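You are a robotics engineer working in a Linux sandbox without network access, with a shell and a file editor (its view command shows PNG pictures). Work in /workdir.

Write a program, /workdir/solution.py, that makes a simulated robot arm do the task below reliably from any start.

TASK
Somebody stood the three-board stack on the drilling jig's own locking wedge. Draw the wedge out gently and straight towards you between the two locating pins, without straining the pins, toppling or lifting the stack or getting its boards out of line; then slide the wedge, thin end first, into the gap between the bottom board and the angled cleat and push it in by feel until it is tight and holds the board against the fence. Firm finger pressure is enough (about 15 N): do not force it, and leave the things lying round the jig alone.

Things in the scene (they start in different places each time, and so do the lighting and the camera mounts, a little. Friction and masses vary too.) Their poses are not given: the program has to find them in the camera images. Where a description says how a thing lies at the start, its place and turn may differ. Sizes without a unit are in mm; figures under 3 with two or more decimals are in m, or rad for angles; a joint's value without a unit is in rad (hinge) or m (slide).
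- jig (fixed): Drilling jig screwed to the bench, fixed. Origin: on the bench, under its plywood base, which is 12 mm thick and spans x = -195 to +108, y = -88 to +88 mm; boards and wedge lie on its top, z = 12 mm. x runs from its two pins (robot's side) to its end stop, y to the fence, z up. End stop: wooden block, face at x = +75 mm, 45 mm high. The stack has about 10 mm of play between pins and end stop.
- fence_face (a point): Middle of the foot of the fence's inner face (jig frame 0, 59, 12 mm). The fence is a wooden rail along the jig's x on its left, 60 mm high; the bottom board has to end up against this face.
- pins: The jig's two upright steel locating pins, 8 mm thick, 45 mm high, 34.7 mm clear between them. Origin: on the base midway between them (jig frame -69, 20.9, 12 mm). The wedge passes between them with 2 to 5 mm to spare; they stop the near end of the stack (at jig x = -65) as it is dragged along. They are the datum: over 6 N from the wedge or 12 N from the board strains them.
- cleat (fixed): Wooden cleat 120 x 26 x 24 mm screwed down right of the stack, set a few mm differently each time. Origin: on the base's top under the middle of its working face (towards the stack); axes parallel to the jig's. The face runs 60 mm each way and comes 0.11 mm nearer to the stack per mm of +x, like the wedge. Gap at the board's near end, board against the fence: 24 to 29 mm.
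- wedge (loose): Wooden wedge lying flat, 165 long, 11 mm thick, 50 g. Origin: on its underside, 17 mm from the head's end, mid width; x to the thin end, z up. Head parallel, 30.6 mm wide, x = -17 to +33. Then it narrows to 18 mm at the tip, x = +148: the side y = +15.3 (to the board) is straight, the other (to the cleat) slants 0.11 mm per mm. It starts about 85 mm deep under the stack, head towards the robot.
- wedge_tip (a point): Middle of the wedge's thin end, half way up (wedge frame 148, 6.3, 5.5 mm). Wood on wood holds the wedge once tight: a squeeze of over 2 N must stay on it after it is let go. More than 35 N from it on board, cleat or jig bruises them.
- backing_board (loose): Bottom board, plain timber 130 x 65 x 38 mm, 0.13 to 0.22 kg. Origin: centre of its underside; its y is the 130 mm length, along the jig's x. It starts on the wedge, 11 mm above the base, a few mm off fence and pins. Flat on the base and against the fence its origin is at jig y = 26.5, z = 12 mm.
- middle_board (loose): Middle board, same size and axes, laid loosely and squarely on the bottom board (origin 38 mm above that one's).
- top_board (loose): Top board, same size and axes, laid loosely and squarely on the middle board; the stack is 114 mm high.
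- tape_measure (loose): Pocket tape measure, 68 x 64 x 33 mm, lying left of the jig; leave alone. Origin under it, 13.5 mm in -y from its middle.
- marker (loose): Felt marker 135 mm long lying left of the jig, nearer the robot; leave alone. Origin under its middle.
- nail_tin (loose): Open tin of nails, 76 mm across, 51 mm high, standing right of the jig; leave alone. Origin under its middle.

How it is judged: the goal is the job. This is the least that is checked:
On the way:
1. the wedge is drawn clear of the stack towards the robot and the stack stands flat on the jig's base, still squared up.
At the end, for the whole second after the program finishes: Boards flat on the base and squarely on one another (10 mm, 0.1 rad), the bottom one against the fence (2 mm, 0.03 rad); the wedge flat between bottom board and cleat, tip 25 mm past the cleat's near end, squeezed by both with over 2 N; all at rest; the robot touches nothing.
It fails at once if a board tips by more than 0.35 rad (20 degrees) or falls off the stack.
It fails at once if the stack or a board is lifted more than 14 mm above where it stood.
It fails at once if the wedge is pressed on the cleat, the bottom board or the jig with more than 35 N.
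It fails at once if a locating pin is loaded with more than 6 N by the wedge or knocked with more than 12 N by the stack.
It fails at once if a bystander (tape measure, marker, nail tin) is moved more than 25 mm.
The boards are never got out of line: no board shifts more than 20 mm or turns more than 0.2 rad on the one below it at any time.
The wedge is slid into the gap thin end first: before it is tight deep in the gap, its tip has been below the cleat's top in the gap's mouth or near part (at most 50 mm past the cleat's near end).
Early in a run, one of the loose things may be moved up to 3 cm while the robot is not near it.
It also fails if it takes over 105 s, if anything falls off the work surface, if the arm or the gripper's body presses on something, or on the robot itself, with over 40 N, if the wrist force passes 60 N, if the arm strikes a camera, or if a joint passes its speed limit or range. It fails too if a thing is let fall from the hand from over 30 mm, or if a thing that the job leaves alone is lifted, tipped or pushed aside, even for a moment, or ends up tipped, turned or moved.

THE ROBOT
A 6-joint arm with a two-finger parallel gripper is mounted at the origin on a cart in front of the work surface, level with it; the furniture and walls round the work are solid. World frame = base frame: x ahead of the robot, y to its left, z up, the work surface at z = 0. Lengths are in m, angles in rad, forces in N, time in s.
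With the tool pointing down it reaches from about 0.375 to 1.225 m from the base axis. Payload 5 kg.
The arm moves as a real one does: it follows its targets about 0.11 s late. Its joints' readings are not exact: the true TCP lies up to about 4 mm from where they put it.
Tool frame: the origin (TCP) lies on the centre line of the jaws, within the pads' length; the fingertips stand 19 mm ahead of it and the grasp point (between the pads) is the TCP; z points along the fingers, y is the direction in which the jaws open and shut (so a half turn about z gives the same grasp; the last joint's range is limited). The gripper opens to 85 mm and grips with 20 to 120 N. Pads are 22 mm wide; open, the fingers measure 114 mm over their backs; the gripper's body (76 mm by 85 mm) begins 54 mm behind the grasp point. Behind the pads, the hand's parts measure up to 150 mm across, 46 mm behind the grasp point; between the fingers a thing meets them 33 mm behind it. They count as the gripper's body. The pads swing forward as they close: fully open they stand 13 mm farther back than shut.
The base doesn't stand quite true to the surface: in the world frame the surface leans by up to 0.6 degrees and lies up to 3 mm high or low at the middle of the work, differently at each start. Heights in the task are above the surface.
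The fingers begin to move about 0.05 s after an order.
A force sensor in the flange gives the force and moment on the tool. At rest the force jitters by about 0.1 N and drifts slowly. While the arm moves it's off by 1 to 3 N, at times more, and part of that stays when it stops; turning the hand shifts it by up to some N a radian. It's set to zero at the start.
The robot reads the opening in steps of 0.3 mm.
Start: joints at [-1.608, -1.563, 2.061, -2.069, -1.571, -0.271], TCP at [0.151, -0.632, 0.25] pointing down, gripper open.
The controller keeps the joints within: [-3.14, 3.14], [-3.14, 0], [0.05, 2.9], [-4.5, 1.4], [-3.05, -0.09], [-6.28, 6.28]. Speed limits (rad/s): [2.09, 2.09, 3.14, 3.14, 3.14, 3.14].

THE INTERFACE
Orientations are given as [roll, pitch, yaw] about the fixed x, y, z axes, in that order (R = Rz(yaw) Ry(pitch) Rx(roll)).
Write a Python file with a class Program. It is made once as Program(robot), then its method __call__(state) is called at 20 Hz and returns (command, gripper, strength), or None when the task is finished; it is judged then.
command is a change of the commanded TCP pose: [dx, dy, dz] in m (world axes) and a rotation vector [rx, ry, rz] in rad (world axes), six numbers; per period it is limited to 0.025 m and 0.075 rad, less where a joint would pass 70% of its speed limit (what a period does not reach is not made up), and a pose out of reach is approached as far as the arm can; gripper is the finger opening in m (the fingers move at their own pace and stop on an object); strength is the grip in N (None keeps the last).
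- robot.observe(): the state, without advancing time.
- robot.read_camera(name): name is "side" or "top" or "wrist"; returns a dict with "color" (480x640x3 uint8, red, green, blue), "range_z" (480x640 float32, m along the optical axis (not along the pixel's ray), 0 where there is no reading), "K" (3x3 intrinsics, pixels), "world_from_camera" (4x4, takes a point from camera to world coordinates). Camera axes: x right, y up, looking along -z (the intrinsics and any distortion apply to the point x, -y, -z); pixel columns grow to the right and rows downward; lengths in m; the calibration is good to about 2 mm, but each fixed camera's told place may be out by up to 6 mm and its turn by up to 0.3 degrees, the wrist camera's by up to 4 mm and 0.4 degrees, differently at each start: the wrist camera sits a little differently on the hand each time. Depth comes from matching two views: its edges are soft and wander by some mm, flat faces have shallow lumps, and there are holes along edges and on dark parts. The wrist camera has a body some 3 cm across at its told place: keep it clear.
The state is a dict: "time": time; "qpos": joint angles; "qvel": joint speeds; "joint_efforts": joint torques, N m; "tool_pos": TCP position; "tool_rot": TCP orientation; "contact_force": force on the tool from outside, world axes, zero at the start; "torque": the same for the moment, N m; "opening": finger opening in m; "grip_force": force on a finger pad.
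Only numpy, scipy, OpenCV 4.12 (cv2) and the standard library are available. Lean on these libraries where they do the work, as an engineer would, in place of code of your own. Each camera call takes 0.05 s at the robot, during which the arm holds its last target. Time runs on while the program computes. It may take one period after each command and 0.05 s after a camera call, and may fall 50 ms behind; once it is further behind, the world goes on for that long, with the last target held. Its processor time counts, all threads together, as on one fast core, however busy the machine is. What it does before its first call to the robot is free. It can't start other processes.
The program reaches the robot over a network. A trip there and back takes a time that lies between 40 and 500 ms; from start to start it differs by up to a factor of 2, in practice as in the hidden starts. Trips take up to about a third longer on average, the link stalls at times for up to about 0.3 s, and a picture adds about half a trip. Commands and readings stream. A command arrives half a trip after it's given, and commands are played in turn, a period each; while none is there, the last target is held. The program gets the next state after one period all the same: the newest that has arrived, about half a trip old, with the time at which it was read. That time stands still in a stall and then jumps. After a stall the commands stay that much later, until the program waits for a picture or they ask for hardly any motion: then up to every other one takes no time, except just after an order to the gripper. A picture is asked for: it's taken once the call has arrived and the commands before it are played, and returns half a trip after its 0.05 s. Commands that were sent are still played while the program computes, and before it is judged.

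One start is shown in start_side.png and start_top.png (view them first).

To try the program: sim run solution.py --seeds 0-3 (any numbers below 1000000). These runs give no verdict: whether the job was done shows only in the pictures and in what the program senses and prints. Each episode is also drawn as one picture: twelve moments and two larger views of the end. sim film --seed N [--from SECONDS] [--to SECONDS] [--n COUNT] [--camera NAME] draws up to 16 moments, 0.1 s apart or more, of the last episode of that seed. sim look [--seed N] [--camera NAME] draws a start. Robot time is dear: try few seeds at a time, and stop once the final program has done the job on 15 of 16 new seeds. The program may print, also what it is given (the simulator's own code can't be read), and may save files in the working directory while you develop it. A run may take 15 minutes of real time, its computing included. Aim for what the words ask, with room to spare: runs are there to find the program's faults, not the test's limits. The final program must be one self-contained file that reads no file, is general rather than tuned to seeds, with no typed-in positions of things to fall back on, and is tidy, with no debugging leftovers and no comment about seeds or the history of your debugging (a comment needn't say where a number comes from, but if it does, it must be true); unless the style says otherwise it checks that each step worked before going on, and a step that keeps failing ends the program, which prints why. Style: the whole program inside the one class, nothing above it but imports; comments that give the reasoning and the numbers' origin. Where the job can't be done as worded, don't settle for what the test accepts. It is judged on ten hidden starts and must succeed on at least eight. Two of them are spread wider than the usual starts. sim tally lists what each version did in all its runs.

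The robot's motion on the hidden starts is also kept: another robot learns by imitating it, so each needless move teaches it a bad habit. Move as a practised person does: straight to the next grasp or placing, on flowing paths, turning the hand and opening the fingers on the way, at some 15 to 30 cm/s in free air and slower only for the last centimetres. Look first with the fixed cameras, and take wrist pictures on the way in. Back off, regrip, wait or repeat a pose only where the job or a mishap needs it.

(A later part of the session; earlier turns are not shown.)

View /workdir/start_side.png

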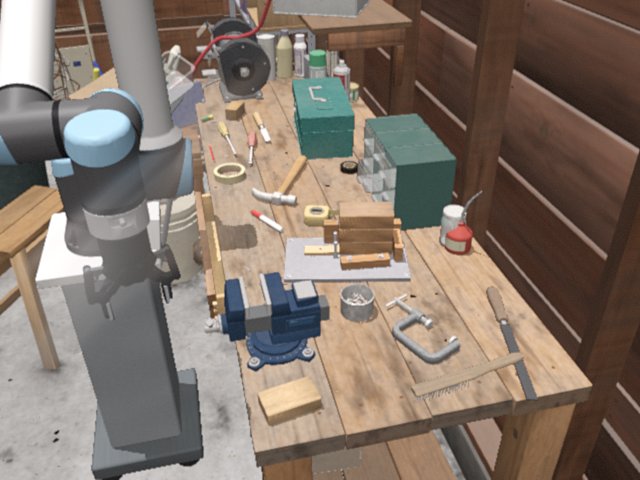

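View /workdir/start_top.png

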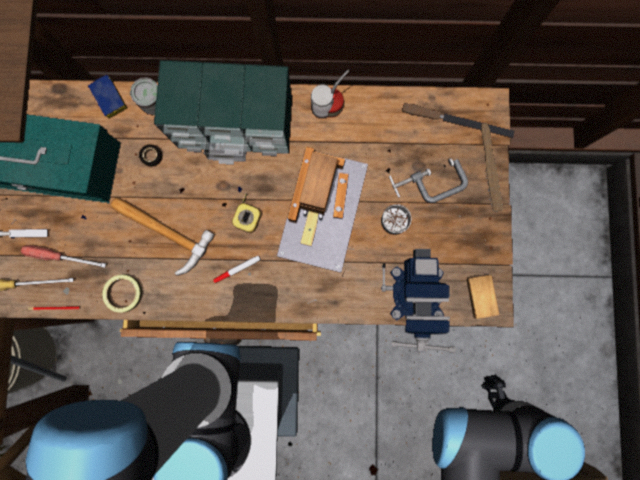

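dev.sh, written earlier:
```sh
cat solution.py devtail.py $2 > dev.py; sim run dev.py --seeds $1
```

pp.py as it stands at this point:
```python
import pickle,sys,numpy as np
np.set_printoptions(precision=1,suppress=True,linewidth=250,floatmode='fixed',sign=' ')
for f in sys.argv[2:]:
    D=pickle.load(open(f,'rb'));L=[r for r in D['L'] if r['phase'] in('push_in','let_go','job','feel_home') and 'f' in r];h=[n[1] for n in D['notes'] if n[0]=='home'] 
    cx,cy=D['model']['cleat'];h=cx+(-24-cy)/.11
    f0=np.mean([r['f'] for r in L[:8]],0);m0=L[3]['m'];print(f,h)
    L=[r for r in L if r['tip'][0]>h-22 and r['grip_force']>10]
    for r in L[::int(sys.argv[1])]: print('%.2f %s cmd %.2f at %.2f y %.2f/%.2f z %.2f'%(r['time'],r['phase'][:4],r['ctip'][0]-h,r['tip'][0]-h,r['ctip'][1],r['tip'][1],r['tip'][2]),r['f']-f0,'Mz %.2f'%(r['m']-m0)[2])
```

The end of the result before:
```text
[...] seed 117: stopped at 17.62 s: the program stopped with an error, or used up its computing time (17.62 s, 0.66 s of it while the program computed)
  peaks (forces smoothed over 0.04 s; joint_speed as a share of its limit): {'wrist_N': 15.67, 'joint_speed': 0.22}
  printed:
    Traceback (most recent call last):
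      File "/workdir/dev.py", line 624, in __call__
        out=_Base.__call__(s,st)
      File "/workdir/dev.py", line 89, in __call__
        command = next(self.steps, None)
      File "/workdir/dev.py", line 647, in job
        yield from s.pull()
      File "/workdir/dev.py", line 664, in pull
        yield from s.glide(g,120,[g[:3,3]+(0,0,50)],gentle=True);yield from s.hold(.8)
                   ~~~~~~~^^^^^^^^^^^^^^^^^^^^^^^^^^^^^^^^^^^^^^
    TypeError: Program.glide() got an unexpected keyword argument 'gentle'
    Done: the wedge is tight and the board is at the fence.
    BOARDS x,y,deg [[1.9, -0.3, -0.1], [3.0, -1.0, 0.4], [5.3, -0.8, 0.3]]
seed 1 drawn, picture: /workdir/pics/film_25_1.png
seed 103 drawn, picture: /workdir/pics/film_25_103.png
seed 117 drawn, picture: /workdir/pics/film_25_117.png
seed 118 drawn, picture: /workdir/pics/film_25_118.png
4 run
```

```bash
cd /workdir; sed -i 's/gentle=True/soft_end=True/' extra.py; rm d/r_*; sh dev.sh 118,106,132,116,139,129 extra.py | grep -v drawn
```

```text
seed 118: ran (26.71 s, 0.63 s of it while the program computed)
  peaks (forces smoothed over 0.04 s; joint_speed as a share of its limit): {'wrist_N': 14.4, 'joint_speed': 0.27}
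  printed:
    Done: the wedge is tight and the board is at the fence.
    BOARDS x,y,deg [[1.0, -0.3, -0.3], [3.3, -0.3, -0.1], [6.0, -0.4, 0.3]]
    PULL 8.2 then 0.9
    d/r_559_141.pkl elbow 2.753 trip~0.09 [[66, 53, 64, 26, 18], [24, 16, 37], [66, 18, 63]]
    jig[ 1.03  4.92 -3.66  0.18  0.25 -0.44] wedge[-125.44   20.24   -0.67] nudge[ 0.15  0.67 -0.1 ] cleat[ -1.31 -23.85] board[24.29 -0.74] home[-155.58  -21.57   -0.08]
    moved [ -0.89   1.44 -10.77] -0.015 0.020 play 5.2 seat err -0.6 | draw max [ 8.25  0.25 -0.04] min [ 0.09 -1.53 -3.51] | push [-14.62  -3.04   1.53] t 7.0
seed 106: ran (25.94 s, 0.62 s of it while the program computed)
  peaks (forces smoothed over 0.04 s; joint_speed as a share of its limit): {'wrist_N': 14.03, 'joint_speed': 0.25}
  printed:
    Done: the wedge is tight and the board is at the fence.
    BOARDS x,y,deg [[1.7, -0.7, 0.0], [3.4, -0.5, -0.1], [6.0, -1.4, -0.6]]
    PULL 6.8 then 0.9
    d/r_670_272.pkl elbow 2.505 trip~0.12 [[65, 51, 64, 26, 18], [25, 16, 38], [59, 24, 63]]
    jig[ 0.89 12.7  -2.17  0.26 -0.44  1.58] wedge[-128.87   19.43   -0.77] nudge[0.02 0.37 0.06] cleat[  2.31 -27.4 ] board[24.   -0.92] home[-121.51  -21.64   -0.04]
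    moved [ -2.64   1.76 -11.75] 0.045 0.006 play 8.6 seat err -2.5 | draw max [8.17 1.32 0.25] min [-0.12 -1.27 -3.45] | push [-14.74  -3.31   3.24] t 6.3
seed 132: ran (25.9 s, 0.72 s of it while the program computed)
  peaks (forces smoothed over 0.04 s; joint_speed as a share of its limit): {'wrist_N': 15.55, 'joint_speed': 0.25}
  printed:
    Done: the wedge is tight and the board is at the fence.
    BOARDS x,y,deg [[0.8, -1.0, -0.1], [0.3, -0.9, 0.1], [-0.9, 0.0, 0.5]]
    PULL 9.2 then 1.0
    d/r_529_224.pkl elbow 2.757 trip~0.16 [[65, 53, 63, 23, 18], [22, 0, 38], [59, 21, 63]]
    jig[-2.93  6.97 -1.44 -0.29  0.3   0.42] wedge[-122.99   20.33    0.08] nudge[ 0.41  0.88 -0.2 ] cleat[  1.64 -25.01] board[26.39 -0.53] home[-141.64  -21.62    0.15]
    moved [ -2.08   2.17 -11.13] -0.002 0.023 play 8.0 seat err 1.9 | draw max [11.04  1.14 -0.66] min [-0.05 -1.62 -5.56] | push [-14.96  -4.68   2.31] t 5.9
seed 116: ran (23.45 s, 0.69 s of it while the program computed)
  peaks (forces smoothed over 0.04 s; joint_speed as a share of its limit): {'wrist_N': 14.31, 'joint_speed': 0.24}
  printed:
    Done: the wedge is tight and the board is at the fence.
    BOARDS x,y,deg [[0.7, -0.6, 0.5], [2.1, -0.9, -0.0], [4.3, -0.3, 0.1]]
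    PULL 10.6 then 1.2
    d/r_573_175.pkl elbow 2.712 trip~0.11 [[61, 54, 56, 24, 16], [27, 22, 36], [61, 21, 63]]
    jig[ 0.43 -0.93 -0.43 -0.12  0.11 -0.52] wedge[-128.94   20.64   -0.92] nudge[ 0.02  1.19 -0.27] cleat[  0.52 -25.27] board[26.02 -0.05] home[-142.09  -21.69    0.06]
    moved [ -2.38   0.01 -11.27] 0.004 0.020 play 7.4 seat err -2.4 | draw max [7.1  1.2  0.41] min [-0.04 -1.5  -3.02] | push [-14.07  -3.48   2.24] t 4.0
seed 139: ran (27.49 s, 0.64 s of it while the program computed)
  peaks (forces smoothed over 0.04 s; joint_speed as a share of its limit): {'wrist_N': 13.93, 'joint_speed': 0.23}
  printed:
    Done: the wedge is tight and the board is at the fence.
    BOARDS x,y,deg [[0.3, -0.2, 0.1], [0.6, 0.0, 0.4], [0.5, -0.9, 0.6]]
    PULL 6.8 then 0.5
    d/r_584_317.pkl elbow 2.601 trip~0.18 [[63, 49, 64, 26, 19], [23, 2, 31], [58, 24, 63]]
    jig[-1.69  3.63 -2.89 -0.07  0.81  0.01] wedge[-123.96   20.96   -0.62] nudge[-0.03  0.33  0.05] cleat[  2.22 -27.36] board[26.45 -0.49] home[-119.71  -21.58    0.01]
    moved [  0.58  -0.19 -10.99] 0.013 0.031 play 10.4 seat err 1.2 | draw max [11.69  1.24  0.4 ] min [ 0.59 -1.36 -4.63] | push [-14.79  -2.07   3.25] t 7.6
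seed 129: ran (25.45 s, 0.57 s of it while the program computed)
  peaks (forces smoothed over 0.04 s; joint_speed as a share of its limit): {'wrist_N': 15.36, 'joint_speed': 0.23}
  printed:
    Done: the wedge is tight and the board is at the fence.
    BOARDS x,y,deg [[0.8, -0.1, -0.1], [2.9, -0.3, -0.3], [5.3, -0.5, 0.0]]
    PULL 8.3 then 1.1
    d/r_592_271.pkl elbow 2.609 trip~0.12 [[69, 54, 64, 22, 16], [22, 0, 36], [66, 20, 63]]
    jig[ 6.93  4.76 -1.07  0.3  -0.1  -1.43] wedge[-123.59   20.26    0.02] nudge[0.06 0.45 0.09] cleat[  1.49 -24.25] board[25.3   0.07] home[-148.31  -21.53   -0.08]
    moved [  4.5    0.08 -11.05] -0.006 0.016 play 5.3 seat err 1.6 | draw max [ 7.75  1.51 -0.56] min [-0.13 -0.9  -3.29] | push [-14.98  -3.97   2.51] t 5.8
6 run
```

```bash
cd /workdir; cat > rp.py <<'E'
import pickle,glob,numpy as np
exec(open('solution.py').read())
np.set_printoptions(precision=2,suppress=True,linewidth=250)
out={}
for f in sorted(glob.glob('d/r_*')):
    D=pickle.load(open(f,'rb'));W=[(v,s) for n,v,s in D['pics'] if n=='wrist']
    st=[r for r in D['L'] if r['phase']=='push'][-1]
    for name,b2 in (('cleat',['jig','cleat','held']),('nocleat',['jig','held'])):
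        p=Program(None);p.rough_jig=D['rough'];p.guess=dict(D['guess']);p.guess['home']=np.zeros(3);p.model=dict(p.guess);p.views=[]
        it=iter(W)
        def pic(n):
            v,p.state=next(it);return dict(v)
        p.picture=pic;ev=["jig", "hand", "wedge", "cleat", "board"]
        p.look([(22, ["jig", "hand"]), (9, ev), (1.2, ev)]);c1=p.model['cleat']
        p.look([(2.5,b2),(1,b2)]);p.hand_in_wedge=np.linalg.inv(p.jig()@p.in_jig(p.model,'held'))@p.tool();p.plan_entry()
        p.state=st;t=p.tip_now();out.setdefault(name,[]).append([t[0]-p.seat[0],t[1],*p.model['camera'][3:]*57.3,p.model['cleat'][1]-c1[1],p.model['nudge'][1]])
for k,v in out.items():print(k);print(np.array(v));print(np.mean(v,0),np.std(v,0))
E
python3 rp.py; python3 - <<'E'
import pickle,numpy as np
np.set_printoptions(precision=1,suppress=True,linewidth=250,floatmode='fixed',sign=' ')
for f in ('584_317','559_141'):
    D=pickle.load(open('/workdir/d/r_%s.pkl'%f,'rb'));h=D['seat'][0];print(f,h)
    for r in [r for r in D['L'] if r['phase'] in('push','let_go')][::4]:
        print('%.2f %s cmd %.2f at %.2f'%(r['time'],r['phase'][:4],r['ctip'][0]-h,r['tip'][0]-h),r['F'])
E
```

```bash
cd /workdir; sim film --seed 118 --from 8.6 --to 12 --n 4 --camera wrist
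```

```text
cleat
[[  1.87 -21.57   0.05  -0.75   0.16  -0.16   0.87]
 [ -0.6  -21.44   0.22  -0.43   0.31  -0.31   0.68]
 [ -2.39 -21.52  -0.31  -0.69   0.48  -0.54   1.18]
 [  1.24 -21.45  -0.01   0.01   0.09  -0.11   0.31]
 [  1.6  -21.55  -0.11  -0.48   0.19  -0.13   0.54]
 [ -2.53 -21.62   0.43  -0.79   0.73  -0.24   0.37]]
[ -0.13 -21.52   0.05  -0.52   0.33  -0.25   0.66] [1.82 0.06 0.23 0.27 0.22 0.15 0.3 ]
nocleat
[[  1.55 -21.62   0.14  -0.73   0.15  -0.18   0.85]
 [  1.67 -21.33   0.24  -0.38   0.3   -0.05   0.59]
 [  1.78 -21.36  -0.34  -0.59   0.47  -0.08   1.02]
 [  1.29 -21.41   0.07   0.01   0.08  -0.09   0.3 ]
 [  1.67 -21.52   0.12  -0.48   0.15  -0.06   0.52]
 [ -0.47 -21.51   0.34  -0.75   0.74  -0.02   0.3 ]]
[  1.25 -21.46   0.09  -0.49   0.31  -0.08   0.6 ] [0.78 0.1  0.21 0.26 0.23 0.05 0.27]
584_317 27.574792186926157
9.81 push cmd -105.17 at -105.61 [ 0.0  0.0  0.0]
10.45 push cmd -100.67 at -105.61 [-0.4 -0.2  0.2]
10.65 push cmd -95.67 at -103.48 [-0.8 -0.5  0.3]
10.85 push cmd -90.67 at -98.72 [-0.7 -0.9  0.5]
11.03 push cmd -85.67 at -94.14 [-0.3  0.0 -0.0]
11.24 push cmd -80.62 at -89.14 [-1.5 -0.4 -0.1]
11.45 push cmd -73.29 at -83.95 [-0.6 -0.7  0.3]
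11.64 push cmd -63.29 at -78.62 [-0.9  0.2  0.4]
11.85 push cmd -53.29 at -69.75 [-0.4 -0.9 -0.8]
12.04 push cmd -43.29 at -60.08 [-0.8 -0.7  0.2]
12.25 push cmd -33.29 at -49.93 [-1.5 -0.6 -0.6]
12.45 push cmd -23.29 at -39.85 [-1.3 -0.3  0.6]
12.64 push cmd -13.62 at -30.22 [-1.2 -0.8  0.2]
12.85 push cmd -7.75 at -19.81 [-0.8 -0.3  0.5]
13.05 push cmd -4.68 at -11.31 [-1.0 -0.3  0.6]
13.25 push cmd -4.00 at -6.58 [-1.2 -1.0  0.3]
13.45 push cmd -2.65 at -4.28 [-1.3  0.1  0.1]
13.65 push cmd -1.90 at -3.68 [-2.1 -0.1  0.1]
13.85 push cmd -1.17 at -2.61 [-4.3 -1.1  0.4]
14.05 push cmd -0.73 at -1.98 [-4.5 -1.6  0.7]
14.25 push cmd -0.26 at -1.51 [-5.7 -2.0  0.7]
14.44 push cmd 0.09 at -1.16 [-7.2 -2.5  0.5]
14.65 push cmd 0.40 at -0.85 [-7.6 -2.3  0.2]
14.85 push cmd 0.73 at -0.52 [-8.0 -2.0  0.5]
15.05 push cmd 1.03 at -0.23 [-7.7 -1.6  0.6]
15.25 push cmd 1.32 at 0.05 [-7.7 -1.7  0.6]
15.45 push cmd 1.62 at 0.33 [-8.1 -1.1  0.4]
15.65 push cmd 1.94 at 0.62 [-8.6 -1.4  0.4]
15.82 push cmd 2.21 at 0.86 [-8.8 -1.0  0.3]
16.04 push cmd 2.21 at 1.03 [-11.0  -1.0   1.7]
16.24 push cmd 2.32 at 1.12 [-11.8  -1.3   2.7]
16.43 push cmd 2.37 at 1.13 [-12.0  -1.3   2.1]
16.63 push cmd 2.42 at 1.16 [-12.3  -1.4   2.5]
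16.85 push cmd 2.49 at 1.19 [-12.9  -1.6   2.5]
17.04 push cmd 2.52 at 1.20 [-13.5  -1.4   2.6]
17.25 push cmd 2.59 at 1.23 [-13.5  -1.7   2.9]
17.45 push cmd 2.63 at 1.24 [-14.3  -1.8   3.1]
17.62 let_ cmd 2.63 at 1.26 [-14.5  -2.1   3.1]
17.84 let_ cmd 2.60 at 1.26 [-12.1  -2.4  -2.4]
18.05 let_ cmd 0.93 at 2.63 [-1.2 -0.2  0.1]
18.25 let_ cmd -5.53 at 2.09 [-0.8 -0.5 -0.7]
18.45 let_ cmd -11.99 at -0.82 [ 0.0 -0.4 -0.3]
559_141 -6.424968969292934
9.92 push cmd -71.18 at -71.59 [ 0.0  0.0  0.0]
10.70 push cmd -66.68 at -71.42 [-0.2  0.0 -0.3]
10.89 push cmd -61.68 at -68.23 [-0.3  0.5 -0.5]
10.92 push cmd -56.68 at -67.62 [-0.9  0.8 -0.7]
11.30 push cmd -51.68 at -62.77 [-1.2  0.2 -0.3]
11.50 push cmd -45.34 at -58.67 [-0.9  0.5 -1.0]
11.70 push cmd -35.70 at -53.71 [-0.8  0.5 -0.8]
11.89 push cmd -25.70 at -48.41 [-0.5  0.2 -0.1]
12.10 push cmd -15.70 at -39.64 [-1.0  0.5 -1.2]
12.30 push cmd -8.83 at -29.54 [-1.4 -0.2 -0.0]
12.49 push cmd -5.25 at -20.06 [ 0.0  0.7 -0.6]
12.70 push cmd -4.00 at -11.52 [-3.4 -1.2 -0.2]
12.90 push cmd -4.00 at -6.83 [-3.1 -0.7  0.3]
13.10 push cmd -2.65 at -4.58 [-3.4 -0.2 -0.2]
13.29 push cmd -2.16 at -4.06 [-4.2 -0.4 -0.3]
13.49 push cmd -1.38 at -2.92 [-5.0 -0.2 -0.3]
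13.70 push cmd -0.93 at -2.26 [-6.5 -0.5 -0.2]
13.90 push cmd -0.51 at -1.76 [-6.6 -0.9 -0.4]
14.09 push cmd -0.13 at -1.38 [-7.3 -0.6 -0.1]
14.30 push cmd 0.18 at -1.08 [-9.1 -1.9  0.4]
14.50 push cmd 0.19 at -0.91 [-10.1  -2.2   0.3]
14.70 push cmd 0.26 at -0.87 [-10.9  -2.4   1.2]
14.89 push cmd 0.32 at -0.83 [-11.2  -2.1   1.0]
15.10 push cmd 0.38 at -0.81 [-11.8  -2.5   0.8]
15.29 push cmd 0.42 at -0.79 [-11.7  -2.5   1.5]
15.50 push cmd 0.49 at -0.75 [-11.8  -2.6   1.0]
15.70 push cmd 0.54 at -0.73 [-12.6  -2.9   1.2]
15.90 push cmd 0.59 at -0.71 [-12.9  -2.6   1.2]
16.10 push cmd 0.64 at -0.70 [-13.0  -2.9   1.8]
16.29 push cmd 0.69 at -0.67 [-13.3  -2.9   1.6]
16.48 push cmd 0.75 at -0.64 [-13.6  -3.2   1.6]
16.70 push cmd 0.79 at -0.63 [-13.8  -3.1   1.1]
16.90 push cmd 0.85 at -0.60 [-14.6  -3.2   1.6]
17.09 let_ cmd 0.85 at -0.58 [-14.4  -3.1   1.3]
17.29 let_ cmd 0.84 at -0.13 [-0.6  0.6  0.5]
17.49 let_ cmd -0.66 at 0.78 [-0.7  0.1 -0.8]
17.70 let_ cmd -7.14 at 0.05 [-0.7  0.1 -0.7]
17.90 let_ cmd -13.76 at -4.07 [-0.3 -0.5  0.2]
```

```text
picture: /workdir/pics/part_5_118.png
```

View /workdir/pics/part_5_118.png

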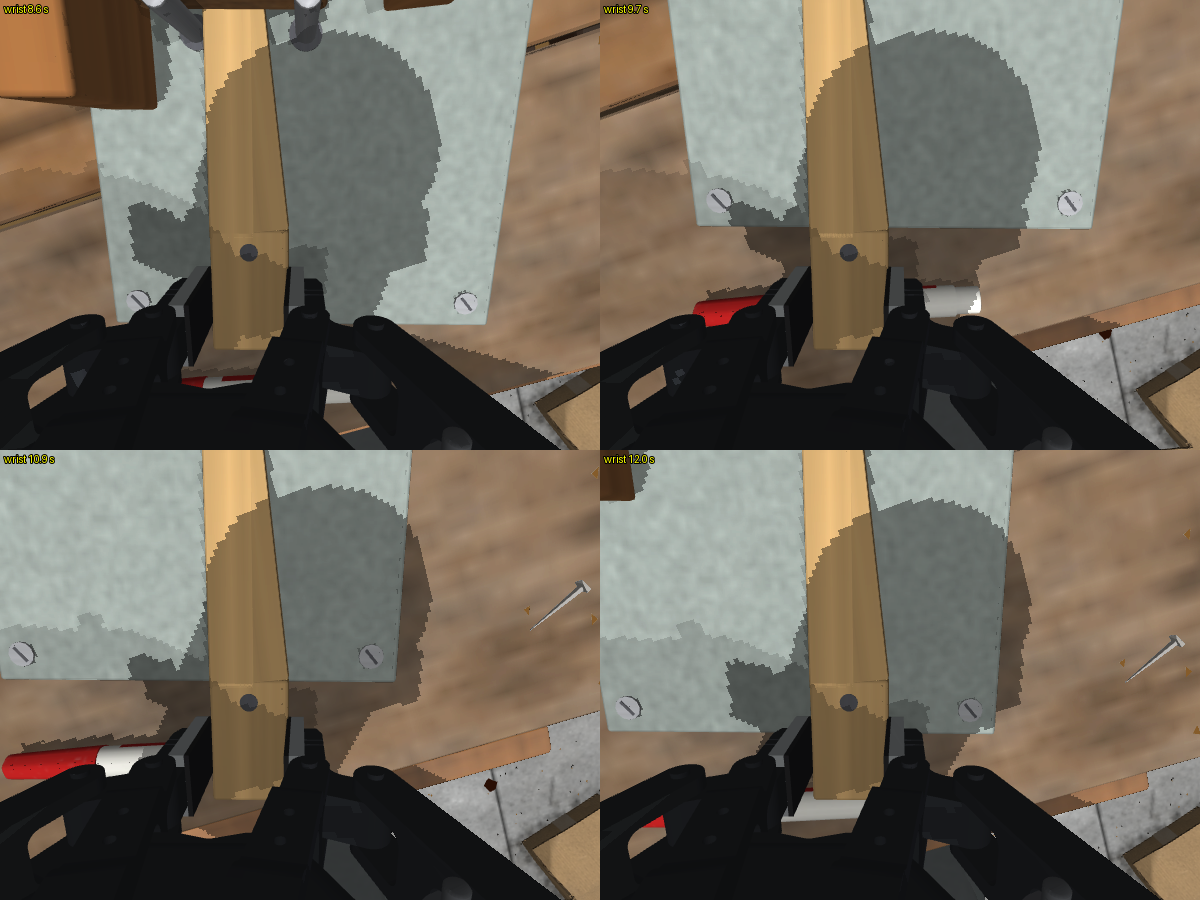

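```bash
cd /workdir; cat > dr.py <<'E'
import pickle,numpy as np,sys
np.set_printoptions(precision=1,suppress=True,linewidth=250,floatmode='fixed',sign=' ')
for f in sys.argv[1:]:
    D=pickle.load(open('/workdir/d/r_%s.pkl'%f,'rb'));print(f)
    L=[r for r in D['L'] if r['phase'] in('draw_out','cross_to_gap')];m0=np.mean([r['m'] for r in L[-8:]],0)
    for r in L[5:85:2]:
        print('%.2f at %.1f z %.1f'%(r['time'],r['tip'][0],r['tip'][2]),r['F'],'My %.2f Mz %.2f'%tuple((r['m']-m0)[1:]))
E
python3 dr.py 584_317 529_224
```

```text
584_317
5.53 at 23.8 z 12.0 [ 3.3 -0.7 -1.7] My -0.59 Mz -0.05
5.62 at 23.4 z 12.2 [ 3.8 -0.1 -1.2] My -0.75 Mz -0.05
5.72 at 22.2 z 12.2 [ 4.2  0.0 -1.4] My -0.79 Mz -0.08
5.83 at 20.7 z 12.7 [ 9.0  0.4 -3.2] My -1.88 Mz -0.00
5.92 at 19.2 z 12.7 [11.2  0.7 -4.6] My -2.50 Mz -0.02
6.00 at 17.6 z 12.7 [10.0  0.4 -4.4] My -2.49 Mz -0.02
6.11 at 15.5 z 12.7 [ 9.9 -0.2 -4.3] My -2.48 Mz -0.02
6.22 at 13.3 z 12.7 [10.1  0.4 -4.2] My -2.47 Mz -0.03
6.30 at 11.7 z 12.7 [ 9.8  0.5 -4.1] My -2.47 Mz -0.03
6.42 at 9.2 z 12.7 [10.5 -0.1 -3.7] My -2.45 Mz -0.03
6.53 at 7.2 z 12.7 [10.2 -0.1 -4.2] My -2.45 Mz -0.02
6.62 at 5.3 z 12.7 [ 9.9 -0.6 -3.9] My -2.44 Mz -0.03
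6.72 at 3.6 z 12.7 [ 9.4 -0.2 -3.8] My -2.43 Mz -0.02
6.83 at 1.8 z 12.7 [ 9.9  0.3 -3.1] My -2.43 Mz -0.02
6.91 at 0.5 z 12.7 [ 9.6 -0.7 -3.6] My -2.43 Mz -0.03
7.02 at -1.2 z 12.7 [10.0  0.3 -3.4] My -2.45 Mz -0.04
7.12 at -2.7 z 12.7 [10.2  0.6 -3.1] My -2.50 Mz -0.04
7.22 at -4.2 z 12.7 [ 9.2  0.2 -3.2] My -2.44 Mz -0.03
7.32 at -5.7 z 12.7 [ 8.7  0.4 -2.3] My -2.14 Mz -0.02
7.41 at -7.1 z 12.7 [ 8.8  0.5 -1.5] My -2.04 Mz -0.02
7.53 at -8.9 z 12.6 [ 8.1  0.4 -1.9] My -2.07 Mz -0.01
7.62 at -10.3 z 12.6 [ 8.5  0.2 -2.1] My -2.11 Mz -0.00
7.72 at -11.8 z 12.7 [ 9.2 -0.1 -1.8] My -2.16 Mz -0.01
7.81 at -13.1 z 12.7 [ 9.4  0.9 -1.8] My -2.20 Mz -0.01
7.92 at -15.1 z 12.7 [ 9.2  0.4 -1.8] My -2.28 Mz -0.01
8.01 at -16.9 z 12.7 [10.3  0.4 -1.9] My -2.36 Mz -0.01
8.11 at -19.8 z 12.7 [ 4.4 -0.1 -1.1] My -0.79 Mz -0.01
8.21 at -24.1 z 12.1 [ 2.6  0.2 -0.8] My -0.42 Mz -0.00
8.32 at -29.6 z 12.0 [ 1.5 -0.0 -1.3] My -0.29 Mz -0.00
8.43 at -34.6 z 12.0 [ 2.4  0.3  0.4] My -0.24 Mz -0.01
8.53 at -39.6 z 12.0 [ 1.3  1.1 -1.3] My -0.21 Mz -0.00
8.62 at -44.1 z 12.0 [ 1.3  0.3 -0.9] My -0.20 Mz -0.01
8.72 at -49.6 z 12.0 [ 1.6 -0.2 -0.7] My -0.19 Mz -0.01
8.82 at -54.2 z 12.0 [ 2.1 -0.2 -1.3] My -0.18 Mz -0.02
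8.91 at -58.7 z 12.0 [ 1.9  0.5 -0.5] My -0.15 Mz 0.00
9.03 at -63.8 z 12.0 [ 1.8 -0.2 -0.9] My -0.15 Mz -0.00
9.12 at -67.5 z 12.0 [ 1.1  0.6  0.3] My 0.00 Mz -0.00
9.22 at -70.7 z 11.9 [ 1.1  0.6  0.0] My 0.00 Mz -0.00
9.31 at -72.8 z 12.0 [ 1.2  0.3 -0.6] My -0.03 Mz -0.00
9.42 at -75.8 z 12.1 [ 0.5  1.1 -0.3] My 0.01 Mz 0.00
529_224
5.67 at 24.8 z 12.0 [ 2.3 -1.0 -1.8] My -0.25 Mz -0.19
5.76 at 24.6 z 12.2 [ 3.9 -0.9 -1.1] My -0.80 Mz -0.11
5.88 at 23.1 z 12.2 [ 3.7 -0.5 -2.2] My -0.76 Mz -0.09
5.98 at 21.6 z 12.5 [10.3  0.4 -4.7] My -2.44 Mz 0.01
6.08 at 19.9 z 12.6 [11.0  0.4 -4.6] My -2.56 Mz -0.02
6.17 at 18.3 z 12.6 [10.4  0.3 -5.1] My -2.44 Mz -0.02
6.28 at 15.9 z 12.6 [10.2  0.8 -3.9] My -2.39 Mz -0.03
6.38 at 13.9 z 12.6 [10.5  1.1 -4.0] My -2.39 Mz -0.01
6.47 at 12.1 z 12.6 [10.1  0.6 -4.2] My -2.37 Mz -0.01
6.58 at 10.1 z 12.6 [ 9.6 -0.1 -4.1] My -2.37 Mz -0.02
6.67 at 8.1 z 12.6 [ 9.7  0.4 -3.8] My -2.37 Mz -0.02
6.78 at 6.1 z 12.6 [ 9.2 -0.1 -3.9] My -2.35 Mz -0.02
6.88 at 4.0 z 12.6 [ 8.8  0.0 -3.6] My -2.37 Mz -0.02
6.97 at 2.4 z 12.6 [ 9.0  0.4 -3.5] My -2.31 Mz -0.01
7.07 at 0.9 z 12.6 [ 9.1 -0.1 -3.6] My -2.31 Mz -0.01
7.18 at -0.9 z 12.6 [ 9.7 -0.3 -3.0] My -2.33 Mz -0.01
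7.28 at -2.3 z 12.6 [ 9.5 -0.3 -3.0] My -2.31 Mz -0.01
7.38 at -3.8 z 12.6 [ 9.4 -0.3 -3.4] My -2.36 Mz -0.01
7.48 at -5.4 z 12.6 [ 8.9  0.4 -3.4] My -2.23 Mz -0.00
7.56 at -6.5 z 12.6 [ 8.6  0.1 -2.2] My -2.09 Mz -0.01
7.67 at -8.3 z 12.5 [ 8.2  0.5 -2.6] My -2.09 Mz -0.01
7.78 at -9.8 z 12.6 [ 8.8  0.3 -2.3] My -2.11 Mz -0.00
7.88 at -11.3 z 12.6 [ 8.5  0.7 -2.1] My -2.17 Mz -0.01
7.97 at -12.8 z 12.6 [ 8.6  0.7 -1.7] My -2.20 Mz -0.01
8.02 at -13.4 z 12.6 [ 8.5  1.0 -1.9] My -2.23 Mz -0.01
8.18 at -16.6 z 12.6 [ 8.2  0.1 -2.2] My -2.12 Mz -0.01
8.28 at -19.4 z 12.1 [ 2.4 -0.3 -1.3] My -0.29 Mz 0.01
8.38 at -22.4 z 12.1 [ 1.5  0.3 -1.7] My -0.27 Mz -0.00
8.47 at -26.2 z 12.1 [ 1.9  0.5 -1.6] My -0.27 Mz 0.01
8.58 at -31.8 z 12.0 [ 1.8 -0.7 -0.9] My -0.26 Mz 0.00
8.68 at -36.8 z 12.0 [ 1.7 -0.6 -0.7] My -0.25 Mz 0.00
8.78 at -41.8 z 12.0 [ 1.3  0.3 -1.4] My -0.25 Mz 0.00
8.88 at -46.4 z 12.0 [ 1.0  0.0 -1.5] My -0.24 Mz 0.00
8.97 at -50.9 z 12.0 [ 1.8  0.2 -0.8] My -0.23 Mz 0.01
9.08 at -56.8 z 12.0 [ 0.1  0.2 -1.0] My -0.22 Mz -0.00
9.18 at -61.5 z 12.0 [ 1.5  0.7 -1.5] My -0.20 Mz -0.00
9.28 at -65.2 z 12.0 [ 1.4  0.4 -1.0] My -0.21 Mz 0.01
9.38 at -68.7 z 12.0 [-0.1 -0.0 -1.2] My -0.03 Mz 0.00
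9.46 at -71.2 z 12.0 [ 0.0 -0.2 -0.4] My -0.01 Mz 0.02
9.58 at -74.3 z 12.0 [ 0.5  1.4 -1.1] My -0.04 Mz 0.01
```

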